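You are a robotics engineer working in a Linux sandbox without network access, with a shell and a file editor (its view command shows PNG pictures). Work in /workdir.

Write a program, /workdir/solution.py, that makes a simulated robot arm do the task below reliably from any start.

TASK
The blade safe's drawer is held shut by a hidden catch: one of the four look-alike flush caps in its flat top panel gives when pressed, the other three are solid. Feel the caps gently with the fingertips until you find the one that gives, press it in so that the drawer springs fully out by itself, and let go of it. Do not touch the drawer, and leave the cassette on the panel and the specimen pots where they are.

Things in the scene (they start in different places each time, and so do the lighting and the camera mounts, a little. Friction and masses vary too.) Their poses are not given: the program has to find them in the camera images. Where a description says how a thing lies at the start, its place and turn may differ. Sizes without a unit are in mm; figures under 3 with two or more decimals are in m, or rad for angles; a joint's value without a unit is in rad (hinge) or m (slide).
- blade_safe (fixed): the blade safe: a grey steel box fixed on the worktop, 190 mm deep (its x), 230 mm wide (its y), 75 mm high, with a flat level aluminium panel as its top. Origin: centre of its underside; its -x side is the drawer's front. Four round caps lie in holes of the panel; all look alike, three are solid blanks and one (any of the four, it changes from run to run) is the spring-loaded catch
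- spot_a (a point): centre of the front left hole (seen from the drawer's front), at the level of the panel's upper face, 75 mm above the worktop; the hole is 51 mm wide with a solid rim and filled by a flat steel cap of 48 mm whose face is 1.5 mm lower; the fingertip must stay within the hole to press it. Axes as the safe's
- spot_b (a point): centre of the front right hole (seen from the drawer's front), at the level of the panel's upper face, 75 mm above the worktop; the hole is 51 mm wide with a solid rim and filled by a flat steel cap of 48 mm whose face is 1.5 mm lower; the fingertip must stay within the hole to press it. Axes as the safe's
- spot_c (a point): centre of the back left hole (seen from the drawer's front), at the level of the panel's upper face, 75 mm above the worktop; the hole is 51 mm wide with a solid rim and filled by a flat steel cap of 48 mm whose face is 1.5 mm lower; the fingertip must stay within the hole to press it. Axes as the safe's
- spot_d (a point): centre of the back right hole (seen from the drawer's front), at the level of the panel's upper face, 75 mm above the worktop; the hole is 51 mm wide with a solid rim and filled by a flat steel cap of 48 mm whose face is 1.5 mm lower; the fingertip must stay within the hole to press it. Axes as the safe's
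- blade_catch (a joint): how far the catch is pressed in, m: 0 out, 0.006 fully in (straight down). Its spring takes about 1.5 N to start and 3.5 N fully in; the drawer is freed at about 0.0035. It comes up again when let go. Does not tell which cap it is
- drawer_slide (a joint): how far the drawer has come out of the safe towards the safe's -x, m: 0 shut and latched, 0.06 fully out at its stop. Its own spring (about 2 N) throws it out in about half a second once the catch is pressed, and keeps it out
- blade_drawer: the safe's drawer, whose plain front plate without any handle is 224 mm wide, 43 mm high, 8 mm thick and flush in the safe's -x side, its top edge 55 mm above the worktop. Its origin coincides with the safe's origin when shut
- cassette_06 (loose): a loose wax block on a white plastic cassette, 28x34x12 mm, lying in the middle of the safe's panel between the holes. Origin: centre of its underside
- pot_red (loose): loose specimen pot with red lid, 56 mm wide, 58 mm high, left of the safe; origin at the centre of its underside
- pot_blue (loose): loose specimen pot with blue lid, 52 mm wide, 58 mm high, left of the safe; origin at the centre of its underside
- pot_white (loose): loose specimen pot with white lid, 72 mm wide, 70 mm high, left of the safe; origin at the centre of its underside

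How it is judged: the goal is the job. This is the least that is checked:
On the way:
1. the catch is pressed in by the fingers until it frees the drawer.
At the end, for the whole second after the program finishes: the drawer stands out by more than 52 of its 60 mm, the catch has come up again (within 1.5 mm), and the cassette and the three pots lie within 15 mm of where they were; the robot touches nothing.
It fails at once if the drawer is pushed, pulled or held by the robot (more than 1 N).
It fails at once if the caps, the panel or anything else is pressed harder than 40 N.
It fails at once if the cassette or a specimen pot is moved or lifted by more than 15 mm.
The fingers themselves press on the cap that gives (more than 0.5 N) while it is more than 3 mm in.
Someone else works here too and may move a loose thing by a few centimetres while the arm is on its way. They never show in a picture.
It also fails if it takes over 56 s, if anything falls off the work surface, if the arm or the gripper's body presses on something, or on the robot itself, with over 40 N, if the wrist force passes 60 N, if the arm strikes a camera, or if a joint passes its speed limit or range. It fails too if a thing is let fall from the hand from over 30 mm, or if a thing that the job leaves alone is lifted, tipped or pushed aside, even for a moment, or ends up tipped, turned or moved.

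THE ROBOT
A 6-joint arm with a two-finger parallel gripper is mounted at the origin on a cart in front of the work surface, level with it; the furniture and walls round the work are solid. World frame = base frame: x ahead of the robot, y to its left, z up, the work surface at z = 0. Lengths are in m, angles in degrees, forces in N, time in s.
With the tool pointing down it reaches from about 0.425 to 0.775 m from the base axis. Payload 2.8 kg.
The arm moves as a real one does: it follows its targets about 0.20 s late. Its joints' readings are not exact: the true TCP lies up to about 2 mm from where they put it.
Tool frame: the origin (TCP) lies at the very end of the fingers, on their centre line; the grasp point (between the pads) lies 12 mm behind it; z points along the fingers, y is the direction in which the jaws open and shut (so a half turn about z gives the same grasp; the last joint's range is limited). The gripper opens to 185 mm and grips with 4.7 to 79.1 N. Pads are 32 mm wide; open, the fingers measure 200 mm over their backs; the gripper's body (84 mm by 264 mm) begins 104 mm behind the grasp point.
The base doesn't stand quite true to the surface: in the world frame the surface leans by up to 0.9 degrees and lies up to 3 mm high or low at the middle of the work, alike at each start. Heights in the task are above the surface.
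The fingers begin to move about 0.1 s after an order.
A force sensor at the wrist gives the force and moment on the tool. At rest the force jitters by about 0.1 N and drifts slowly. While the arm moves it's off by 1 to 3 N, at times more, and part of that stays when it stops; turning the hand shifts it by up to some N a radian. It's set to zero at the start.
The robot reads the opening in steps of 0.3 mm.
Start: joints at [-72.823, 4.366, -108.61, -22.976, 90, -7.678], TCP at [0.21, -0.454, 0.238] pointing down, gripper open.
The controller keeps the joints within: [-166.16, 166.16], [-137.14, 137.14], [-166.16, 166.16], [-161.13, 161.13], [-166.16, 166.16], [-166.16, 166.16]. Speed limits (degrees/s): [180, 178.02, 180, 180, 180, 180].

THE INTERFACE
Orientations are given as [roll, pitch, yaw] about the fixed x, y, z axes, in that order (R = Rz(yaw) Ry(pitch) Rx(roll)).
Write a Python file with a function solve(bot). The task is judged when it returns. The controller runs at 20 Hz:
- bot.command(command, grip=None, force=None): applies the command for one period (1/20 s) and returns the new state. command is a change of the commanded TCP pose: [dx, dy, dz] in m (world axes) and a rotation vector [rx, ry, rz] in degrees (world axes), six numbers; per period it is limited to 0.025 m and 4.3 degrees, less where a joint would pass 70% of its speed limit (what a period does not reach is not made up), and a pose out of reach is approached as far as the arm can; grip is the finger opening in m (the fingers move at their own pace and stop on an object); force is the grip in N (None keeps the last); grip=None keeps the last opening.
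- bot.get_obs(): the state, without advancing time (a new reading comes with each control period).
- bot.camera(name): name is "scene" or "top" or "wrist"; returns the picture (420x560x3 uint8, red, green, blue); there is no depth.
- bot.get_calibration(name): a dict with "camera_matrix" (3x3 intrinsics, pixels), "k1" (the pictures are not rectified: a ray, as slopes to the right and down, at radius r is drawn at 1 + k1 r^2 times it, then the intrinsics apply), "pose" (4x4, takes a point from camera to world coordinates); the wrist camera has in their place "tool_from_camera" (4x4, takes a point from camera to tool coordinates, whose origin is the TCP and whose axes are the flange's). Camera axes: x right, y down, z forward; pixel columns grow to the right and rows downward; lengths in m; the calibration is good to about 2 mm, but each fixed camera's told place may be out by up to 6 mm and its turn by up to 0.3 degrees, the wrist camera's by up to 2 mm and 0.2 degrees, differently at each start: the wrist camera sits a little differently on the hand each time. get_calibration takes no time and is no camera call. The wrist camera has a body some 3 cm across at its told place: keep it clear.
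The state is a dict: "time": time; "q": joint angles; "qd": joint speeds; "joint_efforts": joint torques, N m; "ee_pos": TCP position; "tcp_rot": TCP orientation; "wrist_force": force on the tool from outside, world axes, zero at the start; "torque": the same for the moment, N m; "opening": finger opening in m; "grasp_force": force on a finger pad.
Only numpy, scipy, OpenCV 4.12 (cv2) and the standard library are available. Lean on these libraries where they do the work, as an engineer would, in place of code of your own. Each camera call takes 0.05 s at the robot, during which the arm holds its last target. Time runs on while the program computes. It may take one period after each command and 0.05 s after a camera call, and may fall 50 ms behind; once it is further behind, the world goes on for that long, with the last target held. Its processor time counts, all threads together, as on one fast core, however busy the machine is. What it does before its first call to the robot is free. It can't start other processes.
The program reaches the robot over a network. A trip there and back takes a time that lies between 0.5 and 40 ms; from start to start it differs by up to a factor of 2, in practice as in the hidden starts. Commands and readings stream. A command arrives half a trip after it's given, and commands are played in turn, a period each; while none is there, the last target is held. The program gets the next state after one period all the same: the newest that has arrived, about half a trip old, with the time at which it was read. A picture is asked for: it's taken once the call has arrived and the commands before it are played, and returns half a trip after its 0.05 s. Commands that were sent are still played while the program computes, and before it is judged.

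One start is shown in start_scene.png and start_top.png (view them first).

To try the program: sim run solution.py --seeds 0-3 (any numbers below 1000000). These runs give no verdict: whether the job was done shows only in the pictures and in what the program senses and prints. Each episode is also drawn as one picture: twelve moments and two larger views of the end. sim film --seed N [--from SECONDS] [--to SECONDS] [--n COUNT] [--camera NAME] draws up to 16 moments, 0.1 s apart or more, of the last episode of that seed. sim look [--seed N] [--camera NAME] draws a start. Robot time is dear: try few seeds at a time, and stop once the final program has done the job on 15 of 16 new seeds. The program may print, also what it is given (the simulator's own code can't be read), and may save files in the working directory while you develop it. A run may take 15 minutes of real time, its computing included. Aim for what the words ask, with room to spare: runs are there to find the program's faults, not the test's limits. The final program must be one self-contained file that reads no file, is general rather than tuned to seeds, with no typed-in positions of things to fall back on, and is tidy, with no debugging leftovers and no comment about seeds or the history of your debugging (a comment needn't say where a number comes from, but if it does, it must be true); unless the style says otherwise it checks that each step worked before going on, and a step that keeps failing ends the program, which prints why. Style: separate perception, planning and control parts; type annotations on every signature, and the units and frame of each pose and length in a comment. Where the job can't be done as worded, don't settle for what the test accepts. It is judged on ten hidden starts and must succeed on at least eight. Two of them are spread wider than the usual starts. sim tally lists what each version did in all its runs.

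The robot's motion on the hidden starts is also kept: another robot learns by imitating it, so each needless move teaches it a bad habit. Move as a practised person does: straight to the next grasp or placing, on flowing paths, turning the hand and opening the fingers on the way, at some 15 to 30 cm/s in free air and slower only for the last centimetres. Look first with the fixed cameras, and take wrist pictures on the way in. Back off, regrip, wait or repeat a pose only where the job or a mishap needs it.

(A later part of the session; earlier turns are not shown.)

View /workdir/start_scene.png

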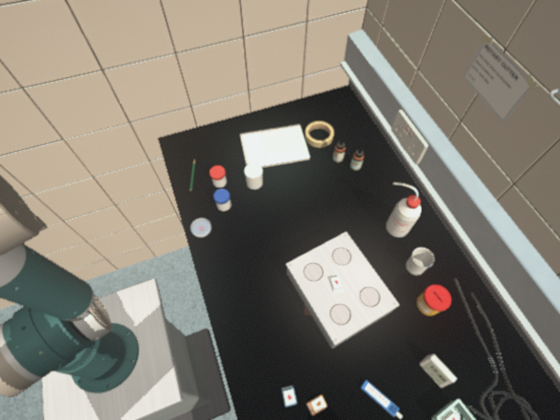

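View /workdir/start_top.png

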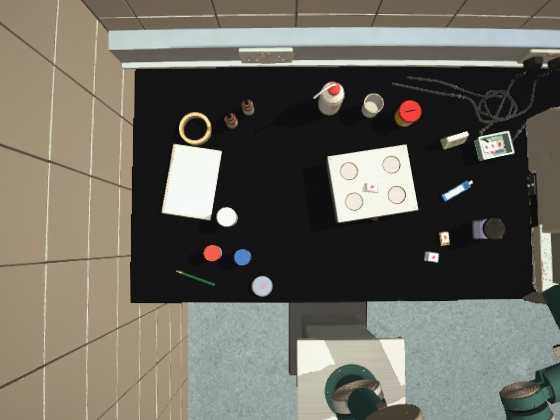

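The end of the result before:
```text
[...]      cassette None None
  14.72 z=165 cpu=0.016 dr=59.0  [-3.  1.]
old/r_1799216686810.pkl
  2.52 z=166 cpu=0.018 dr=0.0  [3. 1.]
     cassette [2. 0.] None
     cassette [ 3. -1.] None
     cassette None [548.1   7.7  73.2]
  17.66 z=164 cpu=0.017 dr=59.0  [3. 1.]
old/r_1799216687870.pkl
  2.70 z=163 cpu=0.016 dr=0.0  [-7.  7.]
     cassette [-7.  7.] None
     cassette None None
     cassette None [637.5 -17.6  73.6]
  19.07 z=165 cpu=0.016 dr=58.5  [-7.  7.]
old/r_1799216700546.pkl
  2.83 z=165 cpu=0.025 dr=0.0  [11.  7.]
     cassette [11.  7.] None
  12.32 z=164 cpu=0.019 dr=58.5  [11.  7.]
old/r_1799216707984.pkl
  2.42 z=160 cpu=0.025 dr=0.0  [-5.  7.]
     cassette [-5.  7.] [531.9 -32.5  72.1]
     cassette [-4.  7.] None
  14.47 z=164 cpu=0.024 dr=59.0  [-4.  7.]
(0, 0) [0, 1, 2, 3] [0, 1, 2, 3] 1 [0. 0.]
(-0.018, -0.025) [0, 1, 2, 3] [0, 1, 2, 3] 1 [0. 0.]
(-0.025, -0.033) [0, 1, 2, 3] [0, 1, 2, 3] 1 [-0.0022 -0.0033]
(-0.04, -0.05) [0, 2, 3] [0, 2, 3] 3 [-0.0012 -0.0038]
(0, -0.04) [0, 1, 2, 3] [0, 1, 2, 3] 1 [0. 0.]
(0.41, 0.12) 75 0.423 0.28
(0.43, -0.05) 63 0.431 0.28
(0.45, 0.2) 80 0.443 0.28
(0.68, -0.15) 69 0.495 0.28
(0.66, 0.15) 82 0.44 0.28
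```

```bash
cd /workdir; python3 -c "
import pickle,solution as S
L,I=pickle.load(open('d/p1.pkl','rb'))
for n,im,c,a,b in I[:2]: print(n,S.locate_safe(S.fixed_view(im,c)).pose[:3,3])"; sim run solution.py --seeds 100-107
```

```text
top [0.64144787 0.0961401  0.07502372]
scene [0.64748877 0.08737553 0.07507272]
seed 100: ran (14.93 s)
  peaks (forces smoothed over 0.04 s; joint_speed as a share of its limit): {'wrist_N': 14.96, 'joint_speed': 0.23}
  printed:
    drawer is out by 59 mm
seed 101: ran (15.45 s)
  peaks (forces smoothed over 0.04 s; joint_speed as a share of its limit): {'wrist_N': 12.32, 'joint_speed': 0.2}
  printed:
    drawer is out by 59 mm
seed 102: ran (12.24 s, 0.06 s of it while the program computed)
  peaks (forces smoothed over 0.04 s; joint_speed as a share of its limit): {'wrist_N': 14.03, 'joint_speed': 0.2}
  printed:
    drawer is out by 59 mm
seed 103: ran (13.47 s, 0.05 s of it while the program computed)
  peaks (forces smoothed over 0.04 s; joint_speed as a share of its limit): {'wrist_N': 13.43, 'joint_speed': 0.2}
  printed:
    drawer is out by 59 mm
seed 104: ran (16.17 s, 0.05 s of it while the program computed)
  peaks (forces smoothed over 0.04 s; joint_speed as a share of its limit): {'wrist_N': 14.16, 'joint_speed': 0.2}
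  printed:
    drawer is out by 59 mm
seed 105: ran (9.28 s, 0.05 s of it while the program computed)
  peaks (forces smoothed over 0.04 s; joint_speed as a share of its limit): {'wrist_N': 4.09, 'joint_speed': 0.23}
  printed:
    drawer is out by 59 mm
seed 106: ran (9.74 s, 0.06 s of it while the program computed)
  peaks (forces smoothed over 0.04 s; joint_speed as a share of its limit): {'wrist_N': 4.12, 'joint_speed': 0.22}
  printed:
    drawer is out by 60 mm
seed 107: ran (15.3 s, 0.06 s of it while the program computed)
  peaks (forces smoothed over 0.04 s; joint_speed as a share of its limit): {'wrist_N': 15.54, 'joint_speed': 0.24}
  printed:
    drawer is out by 59 mm
seed 100 drawn, picture: /workdir/pics/film_19_100.png
seed 101 drawn, picture: /workdir/pics/film_19_101.png
seed 102 drawn, picture: /workdir/pics/film_19_102.png
seed 103 drawn, picture: /workdir/pics/film_19_103.png
seed 104 drawn, picture: /workdir/pics/film_19_104.png
seed 105 drawn, picture: /workdir/pics/film_19_105.png
seed 106 drawn, picture: /workdir/pics/film_19_106.png
seed 107 drawn, picture: /workdir/pics/film_19_107.png
8 run
```

```bash
cd /workdir; sim run solution.py --seeds 108-115; python3 -c "
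import cv2,numpy as np,glob
for k,r in enumerate((range(100,108),range(108,116))):
    o=[]
    for s in r:
        im=cv2.imread(glob.glob(f'pics/film_*_{s}.png')[0]); o.append(cv2.resize(np.hstack([cv2.resize(im[:225,:300],(600,450)),im[675:]]),None,fx=.55,fy=.55,interpolation=cv2.INTER_AREA))
    cv2.imwrite(f'm{k}.png',np.vstack([np.hstack(o[i:i+2]) for i in range(0,8,2)]))"
```

View /workdir/m0.png

View /workdir/m1.png

```text
seed 108: ran (9.26 s, 0.06 s of it while the program computed)
  peaks (forces smoothed over 0.04 s; joint_speed as a share of its limit): {'wrist_N': 4.1, 'joint_speed': 0.22}
  printed:
    drawer is out by 59 mm
seed 109: ran (16.22 s, 0.06 s of it while the program computed)
  peaks (forces smoothed over 0.04 s; joint_speed as a share of its limit): {'wrist_N': 18.14, 'joint_speed': 0.23}
  printed:
    drawer is out by 59 mm
seed 110: ran (16.52 s, 0.05 s of it while the program computed)
  peaks (forces smoothed over 0.04 s; joint_speed as a share of its limit): {'wrist_N': 13.9, 'joint_speed': 0.21}
  printed:
    drawer is out by 59 mm
seed 111: ran (9.78 s, 0.05 s of it while the program computed)
  peaks (forces smoothed over 0.04 s; joint_speed as a share of its limit): {'wrist_N': 4.31, 'joint_speed': 0.18}
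  printed:
    drawer is out by 59 mm
seed 112: ran (9.74 s, 0.06 s of it while the program computed)
  peaks (forces smoothed over 0.04 s; joint_speed as a share of its limit): {'wrist_N': 4.18, 'joint_speed': 0.2}
  printed:
    drawer is out by 59 mm
seed 113: ran (16.32 s, 0.06 s of it while the program computed)
  peaks (forces smoothed over 0.04 s; joint_speed as a share of its limit): {'wrist_N': 15.78, 'joint_speed': 0.2}
  printed:
    drawer is out by 59 mm
seed 114: ran (11.92 s, 0.05 s of it while the program computed)
  peaks (forces smoothed over 0.04 s; joint_speed as a share of its limit): {'wrist_N': 18.69, 'joint_speed': 0.26}
  printed:
    drawer is out by 59 mm
seed 115: ran (17.94 s, 0.06 s of it while the program computed)
  peaks (forces smoothed over 0.04 s; joint_speed as a share of its limit): {'wrist_N': 11.46, 'joint_speed': 0.2}
  printed:
    drawer is out by 59 mm
seed 108 drawn, picture: /workdir/pics/film_27_108.png
seed 109 drawn, picture: /workdir/pics/film_27_109.png
seed 110 drawn, picture: /workdir/pics/film_27_110.png
seed 111 drawn, picture: /workdir/pics/film_27_111.png
seed 112 drawn, picture: /workdir/pics/film_27_112.png
seed 113 drawn, picture: /workdir/pics/film_27_113.png
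seed 114 drawn, picture: /workdir/pics/film_27_114.png
seed 115 drawn, picture: /workdir/pics/film_27_115.png
8 run
```

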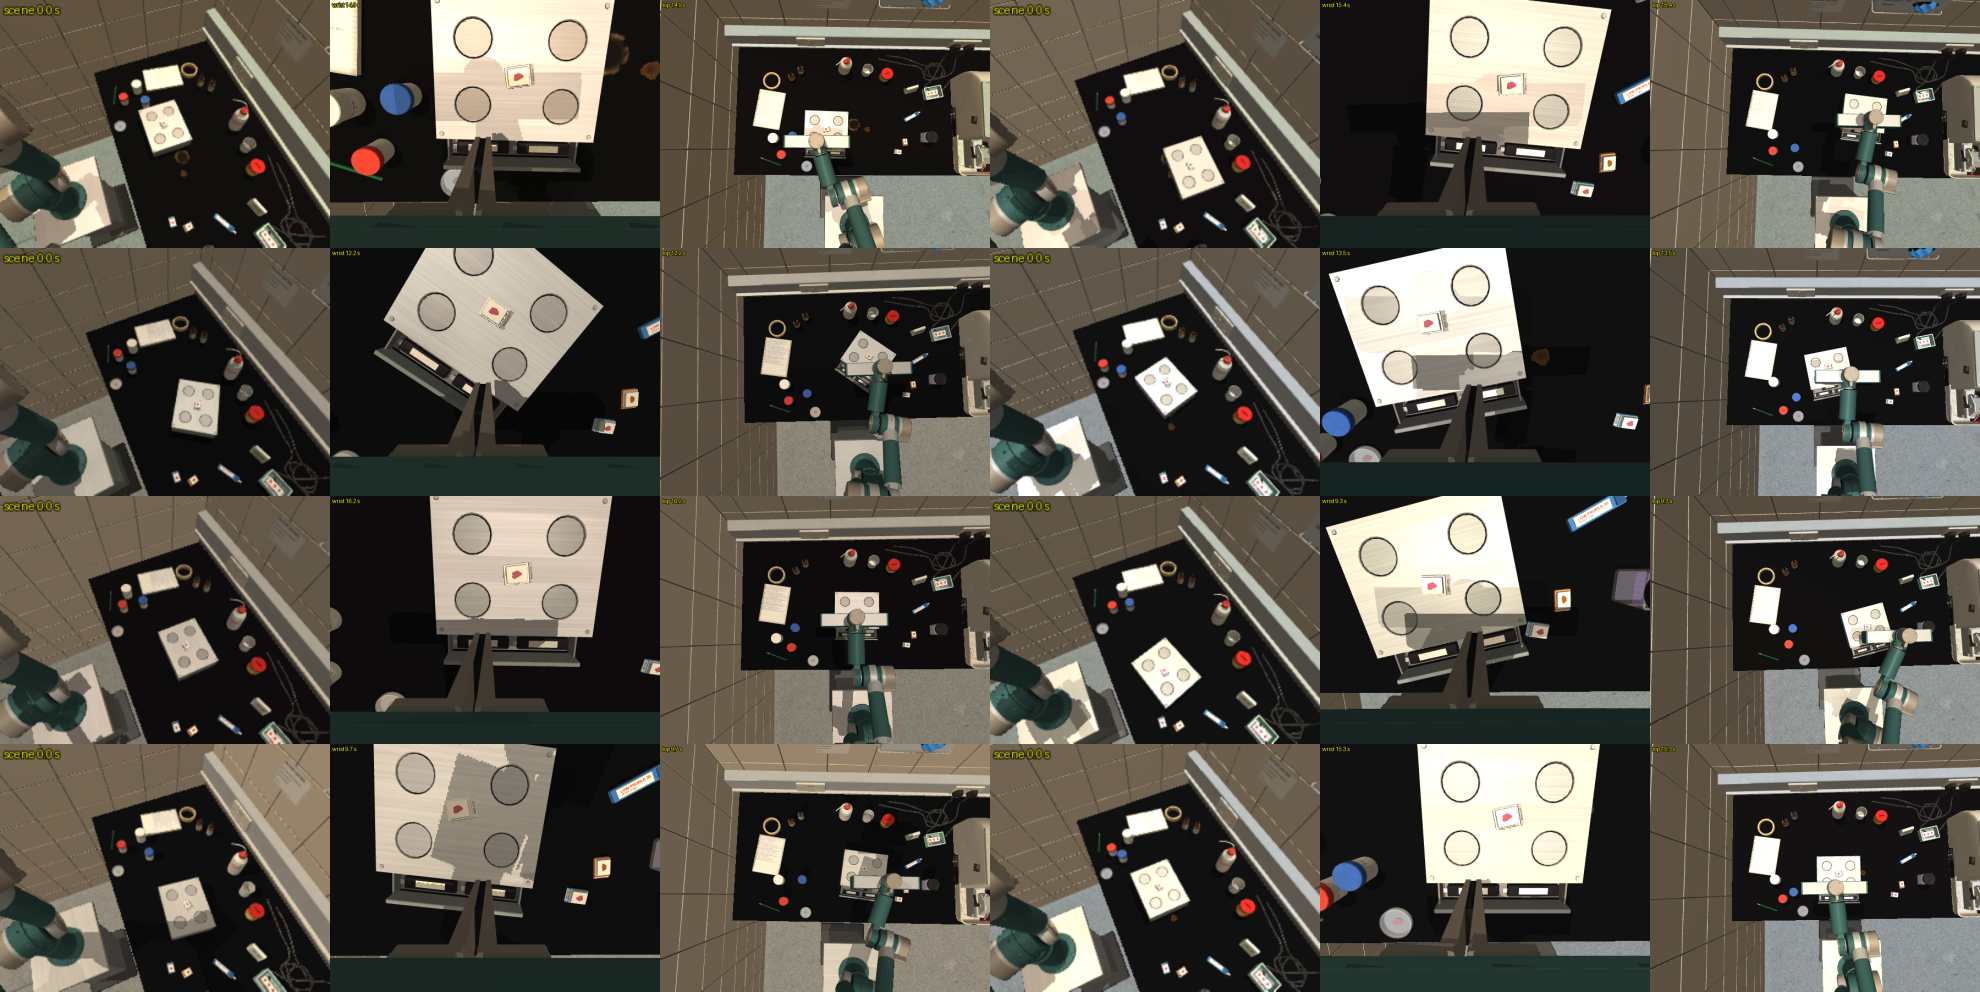

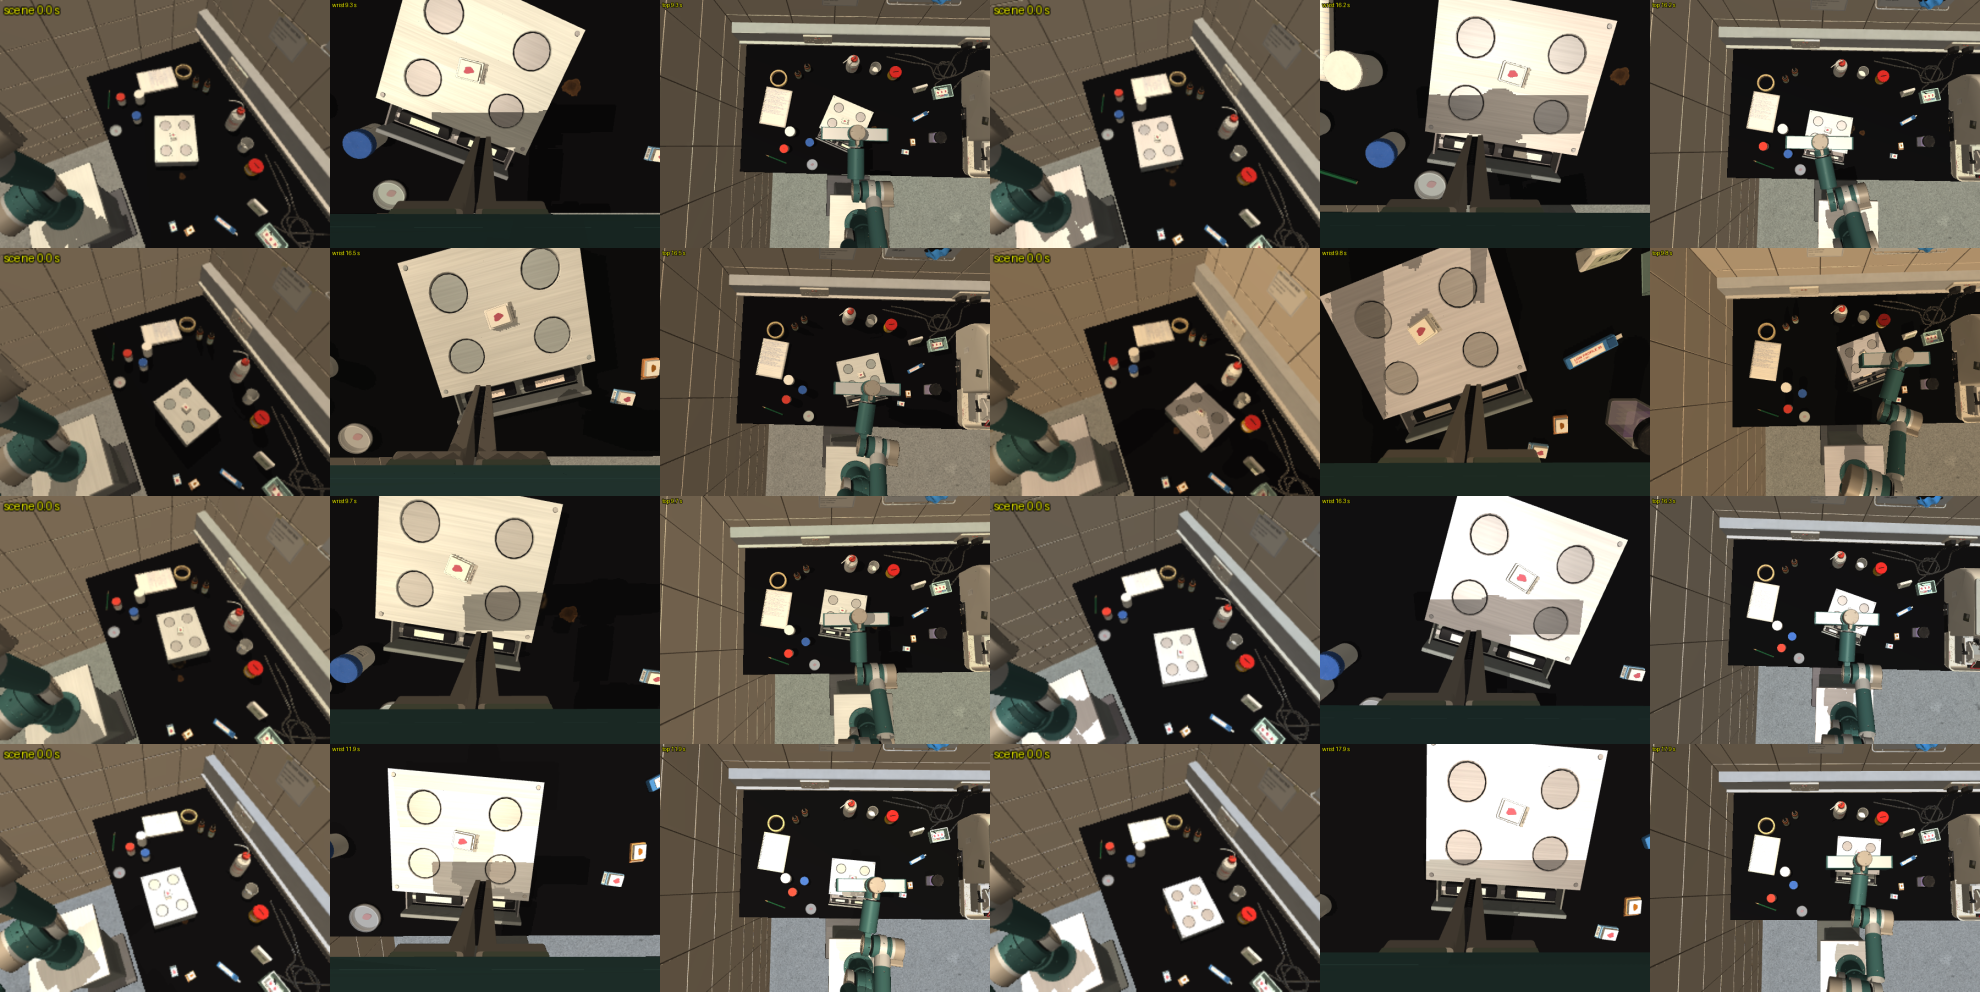

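```bash
cd /workdir; for s in $(seq 200 229); do sim look --seed $s --camera top; done | awk '{print $2}' > looks.txt; python3 - <<'E'
import pickle,cv2,numpy as np,solution as S
c=pickle.load(open('d/p1.pkl','rb'))[1][0][2]
for f in open('looks.txt').read().split():
    s=S.locate_safe(S.fixed_view(cv2.imread(f)[...,::-1].copy(),c))
    print(None if s is None else (s.pose[:2,3].round(2).tolist(),round(np.degrees(np.arctan2(s.pose[1,0],s.pose[0,0]))),round(float(np.abs(np.abs(s.holes)-[.0436,.0613]).max()*1e3),1)),end='; ')
E
sim tally; cat solution.py
```

```text
([0.44, 0.05], 13, 0.4); None; ([0.46, -0.04], 7, 1.2); ([0.56, 0.19], -8, 1.0); ([0.52, 0.17], -9, 0.6); ([0.52, 0.13], 2, 0.5); None; ([0.53, -0.06], -18, 1.0); ([0.65, 0.01], -3, 3.4); ([0.57, 0.03], 1, 0.8); ([0.63, 0.15], -3, 1.1); ([0.6, 0.07], -8, 2.6); ([0.63, 0.02], 28, 2.9); ([0.46, -0.01], -5, 0.4); ([0.49, -0.02], 9, 0.5); ([0.61, -0.06], 20, 0.7); ([0.55, 0.08], 28, 1.4); ([0.65, 0.04], -8, 3.3); ([0.55, 0.06], 20, 1.4); ([0.57, 0.18], -21, 2.1); ([0.51, 0.06], 8, 1.8); ([0.6, 0.1], 8, 2.6); ([0.62, 0.11], -2, 2.6); ([0.47, -0.1], -39, 2.5); ([0.61, 0.01], -5, 2.1); ([0.46, 0.09], -10, 1.0); ([0.6, -0.01], -11, 2.8); ([0.55, 0.02], 0, 1.5); ([0.6, 0.1], -20, 0.8); ([0.56, -0.06], -32, 1.0); version 1, probe0.py: 1 runs, on seeds 1; peak wrist force 0 N, highest fall 0 mm, largest shift of a thing to be left alone 0 mm
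version 2, probe1.py: 1 runs, on seeds 1; peak wrist force 30 N, highest fall 0 mm, largest shift of a thing to be left alone 0 mm
version 3, dev.py: 3 runs, on seeds 2-4; peak wrist force 19 N, highest fall 0 mm, largest shift of a thing to be left alone 0 mm
version 4, dev.py: 6 runs, on seeds 5-10; peak wrist force 19 N, highest fall 0 mm, largest shift of a thing to be left alone 0 mm
version 5, solution.py as it stands: 16 runs, on seeds 100-115; peak wrist force 19 N, highest fall 0 mm, largest shift of a thing to be left alone 0 mm
"""Open the blade safe: feel its four caps, press the one that gives, let go.

Lengths are in m, angles in rad, forces in N and times in s unless noted.
Frames:
  world  the robot's base: x ahead, y left, z up.
  panel  origin in the middle of the safe's upper face, axes as the safe's
         (the drawer comes out towards -x, the side that faces the robot).
  tool   origin at the fingertips (TCP), z along the fingers, y across the jaws.
A pose is a 4x4 matrix that takes points from its own frame to the world.
"""
from __future__ import annotations

import itertools
from dataclasses import dataclass
from typing import Any

import cv2
import numpy as np
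from scipy.interpolate import BPoly
from scipy.ndimage import gaussian_filter1d, uniform_filter1d
from scipy.optimize import least_squares
from scipy.spatial.transform import Rotation, Slerp

Array = np.ndarray
State = dict[str, Any]

# The safe and the cassette, m.
PANEL_HALF = np.array([0.095, 0.115])  # along panel x and y
PANEL_HEIGHT = 0.075                   # above the worktop
RING_RADIUS = 0.02475                  # middle of the dark gap round a cap
CAP_RECESS = 0.0015                    # a cap's face below the panel
DRAWER_DROP = 0.020                    # top of the drawer's front below the panel
DRAWER_OUT = 0.052                     # travel that counts as fully out
CASSETTE_HEIGHT = 0.012
CASSETTE_RADIUS = 0.022                # half its diagonal
CASSETTE_CORE = 0.014                  # half its short side

# The hand, m in the tool frame.
TIP_HALF = np.array([0.016, 0.009])    # the shut fingertips, along tool x and y
SHUT_OPENING = 0.003                   # widest opening that counts as shut
# What the wrist camera sees of the shut fingers and of the body: (half x, half y, z) sections.
HAND_SHAPES = (((0.019, 0.009, 0.002), (0.019, 0.020, -0.116)),
               ((0.021, 0.100, -0.116),))
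# Fingers down and jaws along world y: the wide body keeps clear of what stands behind the safe.
HAND_DOWN = Rotation.from_euler("x", np.pi)

# Motion.
PERIOD = 0.05           # s
ARM_LAG = 0.22          # s
MIN_REACH = 0.44        # m from the base axis that paths keep to
TRAVEL_SPEED = 0.28     # m/s
HOP_SPEED = 0.18        # m/s
DESCENT_SPEED = 0.08    # m/s towards the end of a landing
LIFT_SPEED = 0.015      # m/s at which the fingertips leave a cap
ACCELERATION = 0.7      # m/s^2
EASING = 6.0            # 1/s, speed gained per distance from a cap
FEEL_SPEED = 0.0025     # m/s, slow because the lagging arm sinks on after a touch
PRESS_SPEED = 0.007     # m/s
HOP_HEIGHT = 0.034      # m above the caps, clears the cassette
LOOK_HEIGHT = 0.090     # m of the TCP above the panel for wrist pictures
SHUTTER = 0.42          # share of a camera call gone by when its picture is taken
SEEN_GAP = 0.0025       # m above a cap where feeling starts, height known by sight
FELT_GAP = 0.0012       # m, the same once another cap has been touched
DOUBT_GAP = 0.008       # m, the same after a cap was not met where expected
SEARCH_DEPTH = 0.012    # m below a cap's expected face at which to give up
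PRESS_DEPTH = 0.005     # m, between the catch's release and its stop
GIVE_DEPTH = 0.003      # m of travel that marks the catch
MAX_AIM_SHIFT = 0.004   # m off a hole's centre, the fingertips still inside it

# Forces along world z.
TOUCH_FORCE = 1.0       # below the catch's preload
SOLID_FORCE = 5.5       # above the catch's full spring force
BUMP_FORCE = 10.0       # in any direction, while travelling
GRIP_FORCE = 20.0

CAPS = (0, 1, 2, 3)     # front left, front right, back left, back right
ROUNDS = 2              # times the caps are gone over before giving up


class StepFailed(Exception):
    """A step did not work and cannot be made good."""


# ---------------------------------------------------------------- geometry

def make_pose(rotation: Rotation, position: Array) -> Array:
    """Pose from a rotation and a position (m, world)."""
    pose = np.eye(4)
    pose[:3, :3], pose[:3, 3] = rotation.as_matrix(), position
    return pose


def transform(pose: Array, points: Array) -> Array:
    """Points (..., 3; m) taken from the pose's own frame to its parent."""
    return points @ pose[:3, :3].T + pose[:3, 3]


def at_height(xy: Array, z: float = 0.0) -> Array:
    """Points (..., 2; m) given the height z (m) in the same frame."""
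    return np.concatenate([xy, np.full(xy.shape[:-1] + (1,), z)], axis=-1)


def grid(xs: Array, ys: Array) -> Array:
    """All (x, y) pairs (m), x along the rows and y along the columns."""
    return np.stack(np.meshgrid(xs, ys, indexing="ij"), axis=-1)


def smoothstep(count: int) -> Array:
    """Weights that rise smoothly from just over 0 to 1."""
    u = np.linspace(0.0, 1.0, count + 1)[1:]
    return u * u * (3.0 - 2.0 * u)


# -------------------------------------------------------------- perception

@dataclass
class View:
    """A picture and the camera that took it."""
    image: Array     # RGB, float32
    matrix: Array    # intrinsics, pixels
    k1: float
    pose: Array      # camera to world, m
    clear: Array     # uint8, 1 where the hand does not hide the scene

    def pixels(self, points: Array) -> Array:
        """Pixel (column, row) of points (..., 3; m, world)."""
        local = transform(np.linalg.inv(self.pose), points)
        slope = local[..., :2] / local[..., 2:]
        radius2 = np.minimum(slope[..., :1] ** 2 + slope[..., 1:] ** 2, 2.0)
        slope = slope * (1.0 + self.k1 * radius2)
        return (slope * np.diag(self.matrix)[:2] + self.matrix[:2, 2]).astype(np.float32)

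    def sample(self, points: Array) -> tuple[Array, Array]:
        """Colour and visibility of points (rows, columns, 3; m, world)."""
        pixels = self.pixels(points)
        colour = cv2.remap(self.image, pixels, None, cv2.INTER_LINEAR,
                           borderMode=cv2.BORDER_REPLICATE)
        return colour, cv2.remap(self.clear, pixels, None, cv2.INTER_NEAREST) > 0

    def onto(self, plane: Array, points: Array) -> Array:
        """Where the sight lines through points (m, world) meet z = 0 of the pose `plane`,
        as (x, y) in that frame."""
        to_plane = np.linalg.inv(plane)
        eye = transform(to_plane, self.pose[:3, 3])
        rays = transform(to_plane, points) - eye
        return eye[:2] - rays[..., :2] * eye[2] / rays[..., 2:]


@dataclass
class Safe:
    """What is known of the safe."""
    pose: Array              # panel to world, m
    holes: Array             # (4, 2) hole centres, m, panel
    cassette: Array | None   # (2,) its centre, m, panel; None if not seen


def fixed_view(image: Array, calibration: dict[str, Any]) -> View:
    """View of a fixed camera."""
    return View(image.astype(np.float32), np.asarray(calibration["camera_matrix"]),
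                calibration["k1"], np.asarray(calibration["pose"]),
                np.ones(image.shape[:2], np.uint8))


def wrist_view(image: Array, calibration: dict[str, Any], tool: Array) -> View:
    """View of the wrist camera, given the tool's pose (m, world), with the shut hand masked."""
    view = fixed_view(image, {**calibration, "pose": tool @ calibration["tool_from_camera"]})
    for shape in HAND_SHAPES:
        corners = np.array([(sx * x, sy * y, z) for x, y, z in shape
                            for sx in (-1, 1) for sy in np.linspace(-1, 1, 5)])
        outline = cv2.convexHull(view.pixels(transform(tool, corners)))
        cv2.fillConvexPoly(view.clear, outline.astype(np.int32), 0)
    return view


def grey(colour: Array) -> Array:
    """Brightness of an RGB picture."""
    return cv2.cvtColor(colour, cv2.COLOR_RGB2GRAY)


def vertex(left: Array, middle: Array, right: Array) -> Array:
    """Offset, in samples, of the top of the parabola through three samples."""
    return 0.5 * (right - left) / np.maximum(2 * middle - left - right, 1e-9)


def search_panel(view: View) -> Array:
    """Rough pose (m, world) of the bright rectangle of the panel's size within the arm's reach."""
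    step, border, size = 0.005, 0.015, 69  # m per cell, m of dark surround, cells
    cells = grid(np.arange(0.2, 1.0, step), np.arange(-0.65, 0.65, step))
    colour, _ = view.sample(at_height(cells, PANEL_HEIGHT))
    _, bright = cv2.threshold(grey(colour).astype(np.uint8), 0, 1, cv2.THRESH_OTSU)
    bright = bright.astype(np.float32)
    offsets = (np.arange(size) - size // 2) * step
    window = grid(offsets, offsets)
    best_score, best_pose = -np.inf, np.eye(4)
    for yaw in np.radians(np.arange(-88.0, 90.0, 4.0)):
        turn = Rotation.from_euler("z", yaw)
        outside = (np.abs(window @ turn.as_matrix()[:2, :2]) - PANEL_HALF).max(axis=-1)
        inner, rim = outside < 0, (outside >= 0) & (outside < border)
        kernel = (inner / inner.sum() - rim / rim.sum()).astype(np.float32)
        _, score, _, (column, row) = cv2.minMaxLoc(cv2.matchTemplate(bright, kernel, cv2.TM_CCORR))
        if score > best_score:
            centre = cells[row + size // 2, column + size // 2]
            best_score, best_pose = score, make_pose(turn, at_height(centre, PANEL_HEIGHT))
    return best_pose


def panel_edge_points(view: View, pose: Array, reach: float) -> tuple[Array, Array]:
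    """Points (m, world) on the panel's outline within `reach` (m) of where `pose` puts it,
    and for each its edge's outward normal (panel)."""
    step = 0.0004  # m
    across = np.arange(-reach, reach + step, step)
    normals = np.repeat([(1.0, 0.0), (-1.0, 0.0), (0.0, 1.0), (0.0, -1.0)], 30, axis=0)
    along = np.tile(np.linspace(-0.9, 0.9, 30), 4)[:, None]
    feet = (normals + along * np.abs(normals[:, ::-1])) * PANEL_HALF
    lines = feet[:, None] + across[None, :, None] * normals[:, None]
    colour, seen = view.sample(transform(pose, at_height(lines)))
    brightness = grey(colour)
    fall = -gaussian_filter1d(brightness, 2.0, axis=1, order=1, mode="nearest")
    # Relative to the brightness, the outline falls more steeply than a shadow's edge does.
    crests = (fall[:, 1:-1] >= np.maximum(fall[:, :-2], fall[:, 2:])) & (fall[:, 1:-1] > 3.0)
    peak = (crests * (fall / (brightness + 20.0))[:, 1:-1]).argmax(axis=1) + 1
    left, middle, right = (fall[np.arange(len(feet)), peak + k] for k in (-1, 0, 1))
    offset = across[peak] + step * vertex(left, middle, right)
    good = seen.all(axis=1) & crests.any(axis=1)
    points = feet + offset[:, None] * normals
    return transform(pose, at_height(points[good])), normals[good]


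def fit_panel(view: View, pose: Array, reach: float, close_up: bool) -> Array | None:
    """Panel pose (m, world) fitted to its outline, None unless three edges bear it out.
    Height and lean can only be told from a close-up."""
    points, normals = panel_edge_points(view, pose, reach)
    if len(points) < 30:
        return None
    half = np.abs(normals) @ PANEL_HALF
    # Expected spread of the rotation vector (rad) and of the shift (m), panel frame.
    spread = np.array([0.005, 0.005, 0.1, 0.02, 0.02, 0.01] if close_up else
                      [1e-4, 1e-4, 0.1, 0.02, 0.02, 1e-4])
    noise = 0.0005 if close_up else 0.001  # m

    def moved(change: Array) -> Array:
        change = change * spread
        return pose @ make_pose(Rotation.from_rotvec(change[:3]), change[3:])

    def residuals(change: Array) -> Array:
        misses = ((view.onto(moved(change), points) * normals).sum(axis=1) - half) / noise
        return np.concatenate([np.arcsinh(misses), change])  # arcsinh tames stray points

    fit = least_squares(residuals, np.zeros(6), bounds=(-4.0, 4.0), max_nfev=20, ftol=1e-3)
    agreeing = np.abs(fit.fun[:len(points)]) < np.arcsinh(3.0)
    _, counts = np.unique(normals[agreeing], axis=0, return_counts=True)
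    return moved(fit.x) if (counts >= 5).sum() >= 3 and np.abs(fit.x[2:]).max() < 2.0 else None


def find_hole(view: View, pose: Array, guess: Array, reach: float) -> Array | None:
    """Centre (m, panel) of the dark ring within `reach` (m) of `guess`, None if there is none."""
    step = 0.001  # m
    ring_cells, reach_cells = round(RING_RADIUS / step) + 4, round(reach / step)
    offsets = np.arange(-ring_cells - reach_cells, ring_cells + reach_cells + 1) * step
    colour, seen = view.sample(transform(pose, at_height(guess + grid(offsets, offsets))))
    darkness = cv2.morphologyEx(np.log(grey(colour) + 10.0), cv2.MORPH_BLACKHAT,
                                cv2.getStructuringElement(cv2.MORPH_ELLIPSE, (9, 9)))
    darkness = np.minimum(darkness, 0.4) * seen
    inner = offsets[reach_cells:-reach_cells]
    radius = np.linalg.norm(grid(inner, inner), axis=-1)
    ring = np.exp(-0.5 * ((radius - RING_RADIUS) / 0.0012) ** 2).astype(np.float32)
    match = cv2.matchTemplate(darkness, ring, cv2.TM_CCORR) / ring.sum()
    _, peak, _, (column, row) = cv2.minMaxLoc(match)
    if peak < max(0.03, 2.5 * float(np.median(match))) or not (
            0 < min(row, column) and max(row, column) < 2 * reach_cells):
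        return None
    centre = [vertex(*match[row - 1:row + 2, column]), vertex(*match[row, column - 1:column + 2])]
    return guess + (np.array([row, column]) + centre - reach_cells) * step


def find_cassette(view: View, pose: Array) -> Array | None:
    """Centre (m, panel) of the cassette, told by the red specimen in its wax."""
    step = 0.002  # m
    cells = grid(*(np.arange(-half, half, step) for half in PANEL_HALF))
    colour, seen = view.sample(transform(pose, at_height(cells, CASSETTE_HEIGHT)))
    redness = seen * (colour[..., 0] - colour[..., 1]) / (colour[..., 0] + 20.0)
    red = redness > max(0.25, 0.7 * redness.max())
    return np.median(cells[red], axis=0) if red.sum() >= 6 else None
< truncated lines 289-327 >
...RAWER_DROP)))
    columns = seen.all(axis=0)
    if columns.sum() < 8:
        return 0.0
    profile = np.median(np.log(grey(colour)[:, columns] + 10.0), axis=1)
    fall = -gaussian_filter1d(profile, 2.0, order=1, mode="nearest")
    edges = np.flatnonzero((fall[1:-1] > 0.03) & (fall[1:-1] >= np.maximum(fall[:-2], fall[2:])))
    return float(travels[edges[-1] + 1]) if len(edges) else 0.0


# ---------------------------------------------------------------- planning

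def cassette_distance(safe: Safe, spot: Array) -> float:
    """Distance (m) from the cassette's centre to fingertips that stand at `spot` (m, panel)."""
    if safe.cassette is None:
        return np.inf
    apart = (safe.pose[:3, :3] @ at_height(safe.cassette - spot))[:2]
    return float(np.linalg.norm(np.maximum(np.abs(apart) - TIP_HALF, 0.0)))


def aim_spot(safe: Safe, cap: int) -> Array:
    """Where (m, panel) to touch a cap: its centre, or a little aside if the cassette is near."""
    hole = safe.holes[cap]
    lacking = CASSETTE_RADIUS + MAX_AIM_SHIFT - cassette_distance(safe, hole)
    if lacking <= 0:
        return hole
    away = hole - safe.cassette
    return hole + away / max(np.linalg.norm(away), 1e-6) * min(lacking, MAX_AIM_SHIFT)


def clear_caps(safe: Safe, caps: list[int], distance: float) -> list[int]:
    """Those of `caps` that can be touched more than `distance` (m) from the cassette's centre."""
    return [cap for cap in caps if cassette_distance(safe, aim_spot(safe, cap)) > distance]


def cap_point(safe: Safe, cap: int, above: float = 0.0) -> Array:
    """The point (m, world) `above` (m) the place where a cap's face is to be touched."""
    return transform(safe.pose, at_height(aim_spot(safe, cap), above - CAP_RECESS))


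def next_cap(safe: Safe, caps: list[int], hand: Array) -> int:
    """First cap of the shortest tour from `hand` (m, world); those the cassette crowds go last."""
    free = clear_caps(safe, caps, CASSETTE_RADIUS) or caps
    points = {cap: cap_point(safe, cap) for cap in free}

    def length(order: tuple[int, ...]) -> float:
        stops = np.array([hand] + [points[cap] for cap in order])
        return float(np.linalg.norm(np.diff(stops, axis=0), axis=1).sum())

    return min(itertools.permutations(free), key=length)[0]


def lifted(point: Array, z: float) -> Array:
    """The point (m, world) straight above `point` at the world height z (m)."""
    return at_height(point[:2], z)


def timed_path(controls: list[Array], speed: float, lifts: bool, lands: bool) -> Array:
    """TCP targets (m, world), one a period, along the Bezier curve of `controls` (m, world).
    A path that `lifts` off a cap starts gently; one that `lands` eases down to feeling speed."""
    curve = BPoly(np.array(controls)[:, None, :], [0.0, 1.0])(np.linspace(0.0, 1.0, 600))
    steps = np.linalg.norm(np.diff(curve, axis=0), axis=1)
    done = np.cumsum(steps) - steps / 2
    to_go = steps.sum() - done
    speeds = np.minimum(speed, np.sqrt(2 * ACCELERATION * np.minimum(done, to_go)) + FEEL_SPEED)
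    if lifts:
        speeds = np.minimum(speeds, LIFT_SPEED + EASING * done)
    if lands:
        speeds = np.minimum(speeds, DESCENT_SPEED + EASING / 5 * to_go)
        speeds = np.minimum(speeds, 2 * FEEL_SPEED + EASING * to_go)
    times = np.concatenate([[0.0], np.cumsum(steps / speeds)])
    ticks = np.arange(0.0, times[-1] + 2 * PERIOD, PERIOD)
    path = np.stack([np.interp(ticks, times, axis) for axis in curve.T], axis=1)
    return uniform_filter1d(path, 3, axis=0, mode="nearest")


def outwards(point: Array, distance: float) -> Array:
    """`point` (m, world) moved `distance` (m) away from the base axis, if that is positive."""
    return point + at_height(point[:2] / np.linalg.norm(point[:2])) * max(distance, 0.0)


def approach_path(start: Array, goal: Array) -> Array:
    """One sweep from `start` that comes down on `goal` from above (m, world), bowed only as
    far as the arm's least reach demands."""
    over = lifted(goal, max(start[2], goal[2] + LOOK_HEIGHT))
    nearest = np.linalg.norm(np.linspace(start, over)[:, :2], axis=1).min()
    # The curve follows this control point by about 0.4 of its shift.
    middle = outwards((start + over) / 2, (MIN_REACH - nearest) / 0.4)
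    return timed_path([start, middle, over, over, goal], TRAVEL_SPEED, lifts=False, lands=True)


def redirected(path: Array, goal: Array) -> Array:
    """`path` bent smoothly, within its first half, so that it ends at `goal` (m, world)."""
    shares = np.ones(len(path))
    shares[:len(path) // 2] = smoothstep(len(path) // 2)
    return path + shares[:, None] * (goal - path[-1])


def hop_path(start: Array, goal: Array) -> Array:
    """An arch from `start` to `goal` (m, world), upright at both ends."""
    top = max(start[2], goal[2] + HOP_HEIGHT)
    up, over = lifted(start, top), lifted(goal, top)
    return timed_path([start, up, up, over, over, goal], HOP_SPEED, lifts=True, lands=True)


def withdraw_path(start: Array, safe: Safe) -> Array:
    """From `start` (m, world) up and back over the front edge, where the drawer can be seen."""
    side = transform(np.linalg.inv(safe.pose), start)[1]
    goal = transform(safe.pose, np.array([-0.8 * PANEL_HALF[0], 0.7 * side, LOOK_HEIGHT]))
    # Where the arm cannot come back that far, a higher view shows as much.
    lacking = max(MIN_REACH - float(np.linalg.norm(goal[:2])), 0.0)
    goal = lifted(outwards(goal, lacking), goal[2] + lacking)
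    up = lifted(start, max(start[2], goal[2] - LOOK_HEIGHT / 2))
    return timed_path([start, up, up, goal], HOP_SPEED, lifts=True, lands=False)


# ----------------------------------------------------------------- control

@dataclass
class Feel:
    """What the fingertips found at a cap."""
    face: float    # m, world height at which it was met
    gave: bool


class Arm:
    """Streams TCP targets, with the fingers shut, and takes wrist pictures."""

    def __init__(self, bot: Any) -> None:
        self.bot = bot
        self.state: State = bot.get_obs()
        self.target = np.array(self.state["ee_pos"])  # m, world
        self.attitude = Rotation.from_euler("xyz", self.state["tcp_rot"], degrees=True)  # world
        self.forces = [np.array(self.state["wrist_force"])]  # N, world, one a period

    def step(self, target: Array, attitude: Rotation | None = None) -> None:
        """Command a TCP position (m, world) and attitude (world) for one period."""
        attitude = self.attitude if attitude is None else attitude
        turn = (attitude * self.attitude.inv()).as_rotvec(degrees=True)
        self.state = self.bot.command(np.concatenate([target - self.target, turn]),
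                                      grip=0.0, force=GRIP_FORCE)
        self.target, self.attitude = np.array(target), attitude
        self.forces.append(np.array(self.state["wrist_force"]))

    def hold(self, duration: float) -> None:
        """Keep the target for `duration` (s)."""
        for _ in range(round(duration / PERIOD)):
            self.step(self.target)

    def follow(self, path: Array, attitude: Rotation | None = None) -> bool:
        """Run along `path` (m, world), turning to `attitude` on the way.
        False if the hand ran into something; it has then backed off upwards."""
        first = self.attitude
        turn = np.zeros(3) if attitude is None else (attitude * first.inv()).as_rotvec()
        for index, (target, share) in enumerate(zip(path, smoothstep(len(path)))):
            self.step(target, Rotation.from_rotvec(turn * share) * first)
            # The first readings may still hold the force of the cap just left.
            if index >= 16 and np.linalg.norm(
                    self.forces[-1] - np.median(self.forces[-7:-1], axis=0)) > BUMP_FORCE:
                self.back_off()
                return False
        return True

    def back_off(self) -> None:
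        """Lift the hand straight up from where it really is."""
        start, goal = self.target, self.state["ee_pos"] + np.array([0.0, 0.0, HOP_HEIGHT])
        for share in np.linspace(0.25, 1.0, 6):
            self.step(start + share * (goal - start))
        self.hold(ARM_LAG)

    def look(self) -> View:
        """A wrist picture, with the tool's pose interpolated to the moment it was taken."""
        before = self.bot.get_obs()
        image = self.bot.camera("wrist")
        self.state = after = self.bot.get_obs()
        turns = Rotation.from_euler("xyz", [before["tcp_rot"], after["tcp_rot"]], degrees=True)
        tool = make_pose(Slerp([0.0, 1.0], turns)(SHUTTER),
                         before["ee_pos"] + SHUTTER * (after["ee_pos"] - before["ee_pos"]))
        return wrist_view(image, self.bot.get_calibration("wrist"), tool)

    def creep_to_touch(self, lowest: float) -> float | None:
        """Creep down until the force steps up, no further than the world height `lowest` (m).
        Returns the force reading (N) from just before the touch, None if nothing was met."""
        while self.target[2] > lowest:
            self.step(self.target - np.array([0.0, 0.0, FEEL_SPEED * PERIOD]))
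            rest = float(np.median(self.forces[-7:-2], axis=0)[2])
            if self.forces[-1][2] - rest > TOUCH_FORCE:
                return rest
        return None

    def feel(self, expected: float) -> Feel | None:
        """Touch the cap expected at the world height `expected` (m) and press it in if it gives.
        None if nothing was met."""
        while (rest := self.creep_to_touch(expected - SEARCH_DEPTH)) is not None:
            face = float(self.state["ee_pos"][2])
            # The lagging arm sinks a little further: a solid cap shows at once by its force.
            for _ in range(round(ARM_LAG / PERIOD) + 1):
                if self.forces[-1][2] - rest > SOLID_FORCE:
                    # A stop this deep is the catch's end, its soft start having gone unfelt.
                    return Feel(face, gave=expected - face > PRESS_DEPTH)
                self.step(self.target)
            if np.mean(self.forces[-3:], axis=0)[2] - rest > 0.7 * TOUCH_FORCE:
                return Feel(face, gave=self.press(face, rest))
        return None

    def press(self, face: float, rest: float) -> bool:
        """Push a soft cap in from the world height `face` (m); `rest` is the free force
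        reading (N). True if it went in as far as the catch does."""
        start = self.target
        depth = PRESS_DEPTH - (face - self.state["ee_pos"][2])
        pushing = np.linspace(0.0, depth, max(2, round(depth / PRESS_SPEED / PERIOD) + 1))[1:]
        for down in np.concatenate([pushing, np.full(round(ARM_LAG / PERIOD), depth)]):
            self.step(start - np.array([0.0, 0.0, down]))
            if self.forces[-1][2] - rest > SOLID_FORCE:
                break
        return bool(face - self.state["ee_pos"][2] > GIVE_DEPTH)


# -------------------------------------------------------------------- task

def survey(bot: Any) -> Safe:
    """Find the safe with the fixed cameras."""
    for name in ("top", "scene", "top"):
        safe = locate_safe(fixed_view(bot.camera(name), bot.get_calibration(name)))
        if safe is not None:
            return safe
    raise StepFailed("the fixed cameras show no panel with four caps")


def measure_safe(arm: Arm, safe: Safe) -> Safe:
    """Measure the safe with the wrist camera, stopping for more pictures only if needed."""
    for _ in range(3):
        measured = refine_safe(arm.look(), safe)
        if measured is not None:
            return measured
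        arm.hold(ARM_LAG)
    raise StepFailed("the wrist camera does not show the panel and its caps")


def approach(arm: Arm, safe: Safe) -> tuple[Safe, int, bool]:
    """Sweep to just above the first cap, correcting the aim by a picture taken on the way down.
    Returns the safe as measured, the cap, and whether the hand arrived."""
    cap = next_cap(safe, list(CAPS), arm.target)
    path = approach_path(arm.target, cap_point(safe, cap, SEEN_GAP))
    split = int(np.argmax(path[:, 2] < safe.pose[2, 3] + LOOK_HEIGHT / 2))
    if not arm.follow(path[:split], HAND_DOWN):
        raise StepFailed("the hand ran into something on its way to the safe")
    if arm.state["opening"] > SHUT_OPENING:
        raise StepFailed("the fingers did not shut")
    safe = measure_safe(arm, safe)
    if clear_caps(safe, [cap], CASSETTE_RADIUS):
        landing = redirected(path[split:], cap_point(safe, cap, SEEN_GAP))
    else:
        cap = next_cap(safe, list(CAPS), arm.target)
        landing = hop_path(arm.target, cap_point(safe, cap, SEEN_GAP))
    return safe, cap, arm.follow(landing)


def inspect_drawer(arm: Arm, safe: Safe) -> tuple[Safe, float]:
    """Withdraw the hand and look. Returns the safe as measured and the drawer's travel (m)."""
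    if not arm.follow(withdraw_path(arm.target, safe)):
        raise StepFailed("the hand ran into something while withdrawing")
    arm.hold(ARM_LAG)
    view = arm.look()
    safe = refine_safe(view, safe) or safe
    return safe, drawer_travel(view, safe.pose)


def open_safe(bot: Any) -> float:
    """Feel the caps in turn until the drawer is out. Returns its travel (m)."""
    safe = survey(bot)
    arm = Arm(bot)
    safe, cap, arrived = approach(arm, safe)
    untried, rounds_left = list(CAPS), ROUNDS
    rise = 0.0      # m by which the caps feel higher than they look
    gap = SEEN_GAP  # m above the next cap at which feeling starts
    while True:
        untried.remove(cap)
        seen = float(cap_point(safe, cap)[2])
        felt = arm.feel(seen + rise) if arrived else None
        gave = felt is not None and felt.gave
        if felt is None:
            print(f"cap {cap} was not met where expected")
            gap = DOUBT_GAP
        elif not gave:
            rise, gap = felt.face - seen, FELT_GAP
            cassette = find_cassette(arm.look(), safe.pose)  # someone may have moved it
            safe.cassette = safe.cassette if cassette is None else cassette

        if gave or not clear_caps(safe, untried, CASSETTE_CORE):
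            safe, travel = inspect_drawer(arm, safe)
            if travel > DRAWER_OUT:
                return travel
            rise, gap = 0.0, max(gap, SEEN_GAP)

        if not clear_caps(safe, untried, CASSETTE_CORE):
            untried, rounds_left = list(CAPS), rounds_left - 1
            if rounds_left == 0:
                raise StepFailed(f"the drawer is not out after {ROUNDS} rounds of all caps "
                                 "that the cassette leaves free")
        cap = next_cap(safe, clear_caps(safe, untried, CASSETTE_CORE), arm.target)
        arrived = arm.follow(hop_path(arm.target, cap_point(safe, cap, rise + gap)))


def solve(bot: Any) -> None:
    """Open the blade safe, or print why that failed."""
    try:
        print(f"drawer is out by {open_safe(bot) * 1000:.0f} mm")
    except StepFailed as reason:
        print(f"giving up: {reason}")
```

```bash
cd /workdir; cat > t5.py <<'E'
import pickle,cv2,numpy as np,solution as S
c=pickle.load(open('d/p1.pkl','rb'))[1][0][2]
F=open('looks.txt').read().split(); o=[]
for f in (F[1],F[6]):
    im=cv2.imread(f); o.append(cv2.resize(im,None,fx=1.7,fy=1.7)); v=S.fixed_view(im[...,::-1].copy(),c); p=S.search_panel(v); print(p[:2,3],np.degrees(np.arctan2(p[1,0],p[0,0])))
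    q=S.fit_panel(v,p,.012,False); print(q is not None)
    pts,n=S.panel_edge_points(v,p,.012); print(np.unique(n,axis=0,return_counts=True)[1],(((v.onto(p,pts)*n).sum(1)-np.abs(n)@S.PANEL_HALF)*1e3).round())
    if q is not None: print([S.find_hole(v,q,h,.028) for h in S.PANEL_HALF/2*np.array([(-1,1),(-1,-1),(1,1),(1,-1)])])
cv2.imwrite('m.png',np.hstack(o))
E
python3 t5.py
```

View /workdir/m.png

```text
[0.56 0.1 ] 0.0
False
[30 30 30 30] [-3. -3. -3. -3. -3. -3. -3. -2. -2. -2. -2. -4. -4. -3. -4. -4. -4. -4.
 -4. -4. -4. -3. -3. -3. -3. -3. -3. -4. -4. -4. -5. -3. -3. -4. -4. -4.
 -4. -4. -4. -4. -4. -4. -4. -4. -5. -2. -3. -3. -3. -3. -3. -3. -3. -3.
 -3. -3. -3. -4. -4. -2. -3. -3. -3. -3. -3. -3. -1. -1. -1. -1. -1. -1.
 -1. -2. -2. -2. -2. -2. -2. -2. -2. -2. -2. -2. -0. -0. -0. -0. -0. -0.
 -3. -3. -2. -2. -4. -4. -4. -4. -4. -4. -4. -4. -4. -4. -6. -6. -5. -5.
 -5. -5. -5. -5. -5. -5. -7. -7. -7. -6. -7. -6.]
[0.585 0.095] 12.0
False
[30 30 30 30] [-4. -3. -4. -5. -4. -5. -4. -5. -4. -4. -5. -4. -5. -4. -5. -4. -5. -5.
 -4. -5. -4. -5. -6. -5. -6. -5. -6. -6. -5. -6. -2. -3. -2. -1. -2. -1.
 -2. -2. -1. -2. -1. -1. -1. -1. -2. -1. -1. -1. -0. -1. -0.  0. -1.  0.
 -1.  0.  0. -0.  1. -0. -3. -4. -3. -4. -3. -4. -3. -4. -3. -4. -3. -3.
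 -3. -3. -2. -3. -2. -3. -2. -3. -2. -3. -2. -2. -2. -2. -1. -2. -1. -2.
 -2. -1. -2. -1. -2. -2. -2. -2. -2. -3. -2. -3. -2. -3. -2. -4. -3. -4.
 -3. -4. -3. -4. -3. -4. -5. -4. -5. -4. -5. -4.]
```

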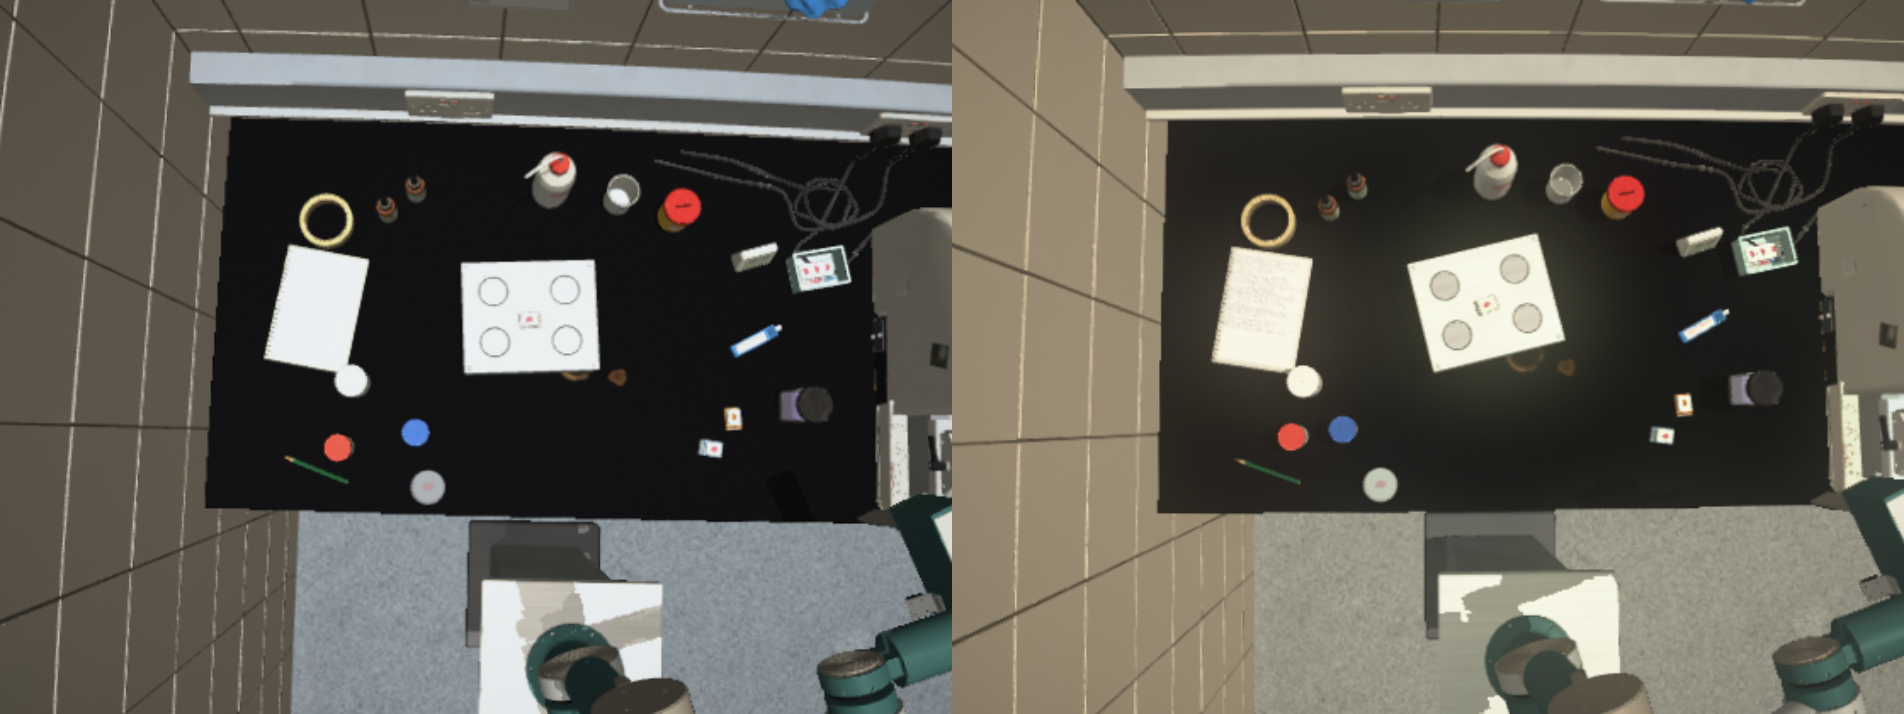

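```bash
cd /workdir; python3 - <<'E'
import pickle,cv2,numpy as np,solution as S
c=pickle.load(open('d/p1.pkl','rb'))[1][0][2]; K=c['camera_matrix'].copy(); K[0,0]*=.97;K[1,1]*=.97
F=open('looks.txt').read().split()
for f in (F[1],F[6]): print(S.locate_safe(S.fixed_view(cv2.imread(f)[...,::-1].copy(),{**c,'camera_matrix':K})).holes.round(4).tolist())
E
rm -rf d old dev.py wrap.txt probe*.py t?.py an.py dbg.py m*.png o.txt looks.txt __pycache__; ls; sim tally | tail -1
```

```text
[[-0.0429, 0.0611], [-0.0433, -0.062], [0.0439, 0.0613], [0.0434, -0.0614]]
[[-0.0432, 0.0611], [-0.0437, -0.0622], [0.0442, 0.061], [0.0436, -0.0616]]
pics
solution.py
start_scene.png
start_top.png
version 5, solution.py as it stands: 16 runs, on seeds 100-115; peak wrist force 19 N, highest fall 0 mm, largest shift of a thing to be left alone 0 mm
```

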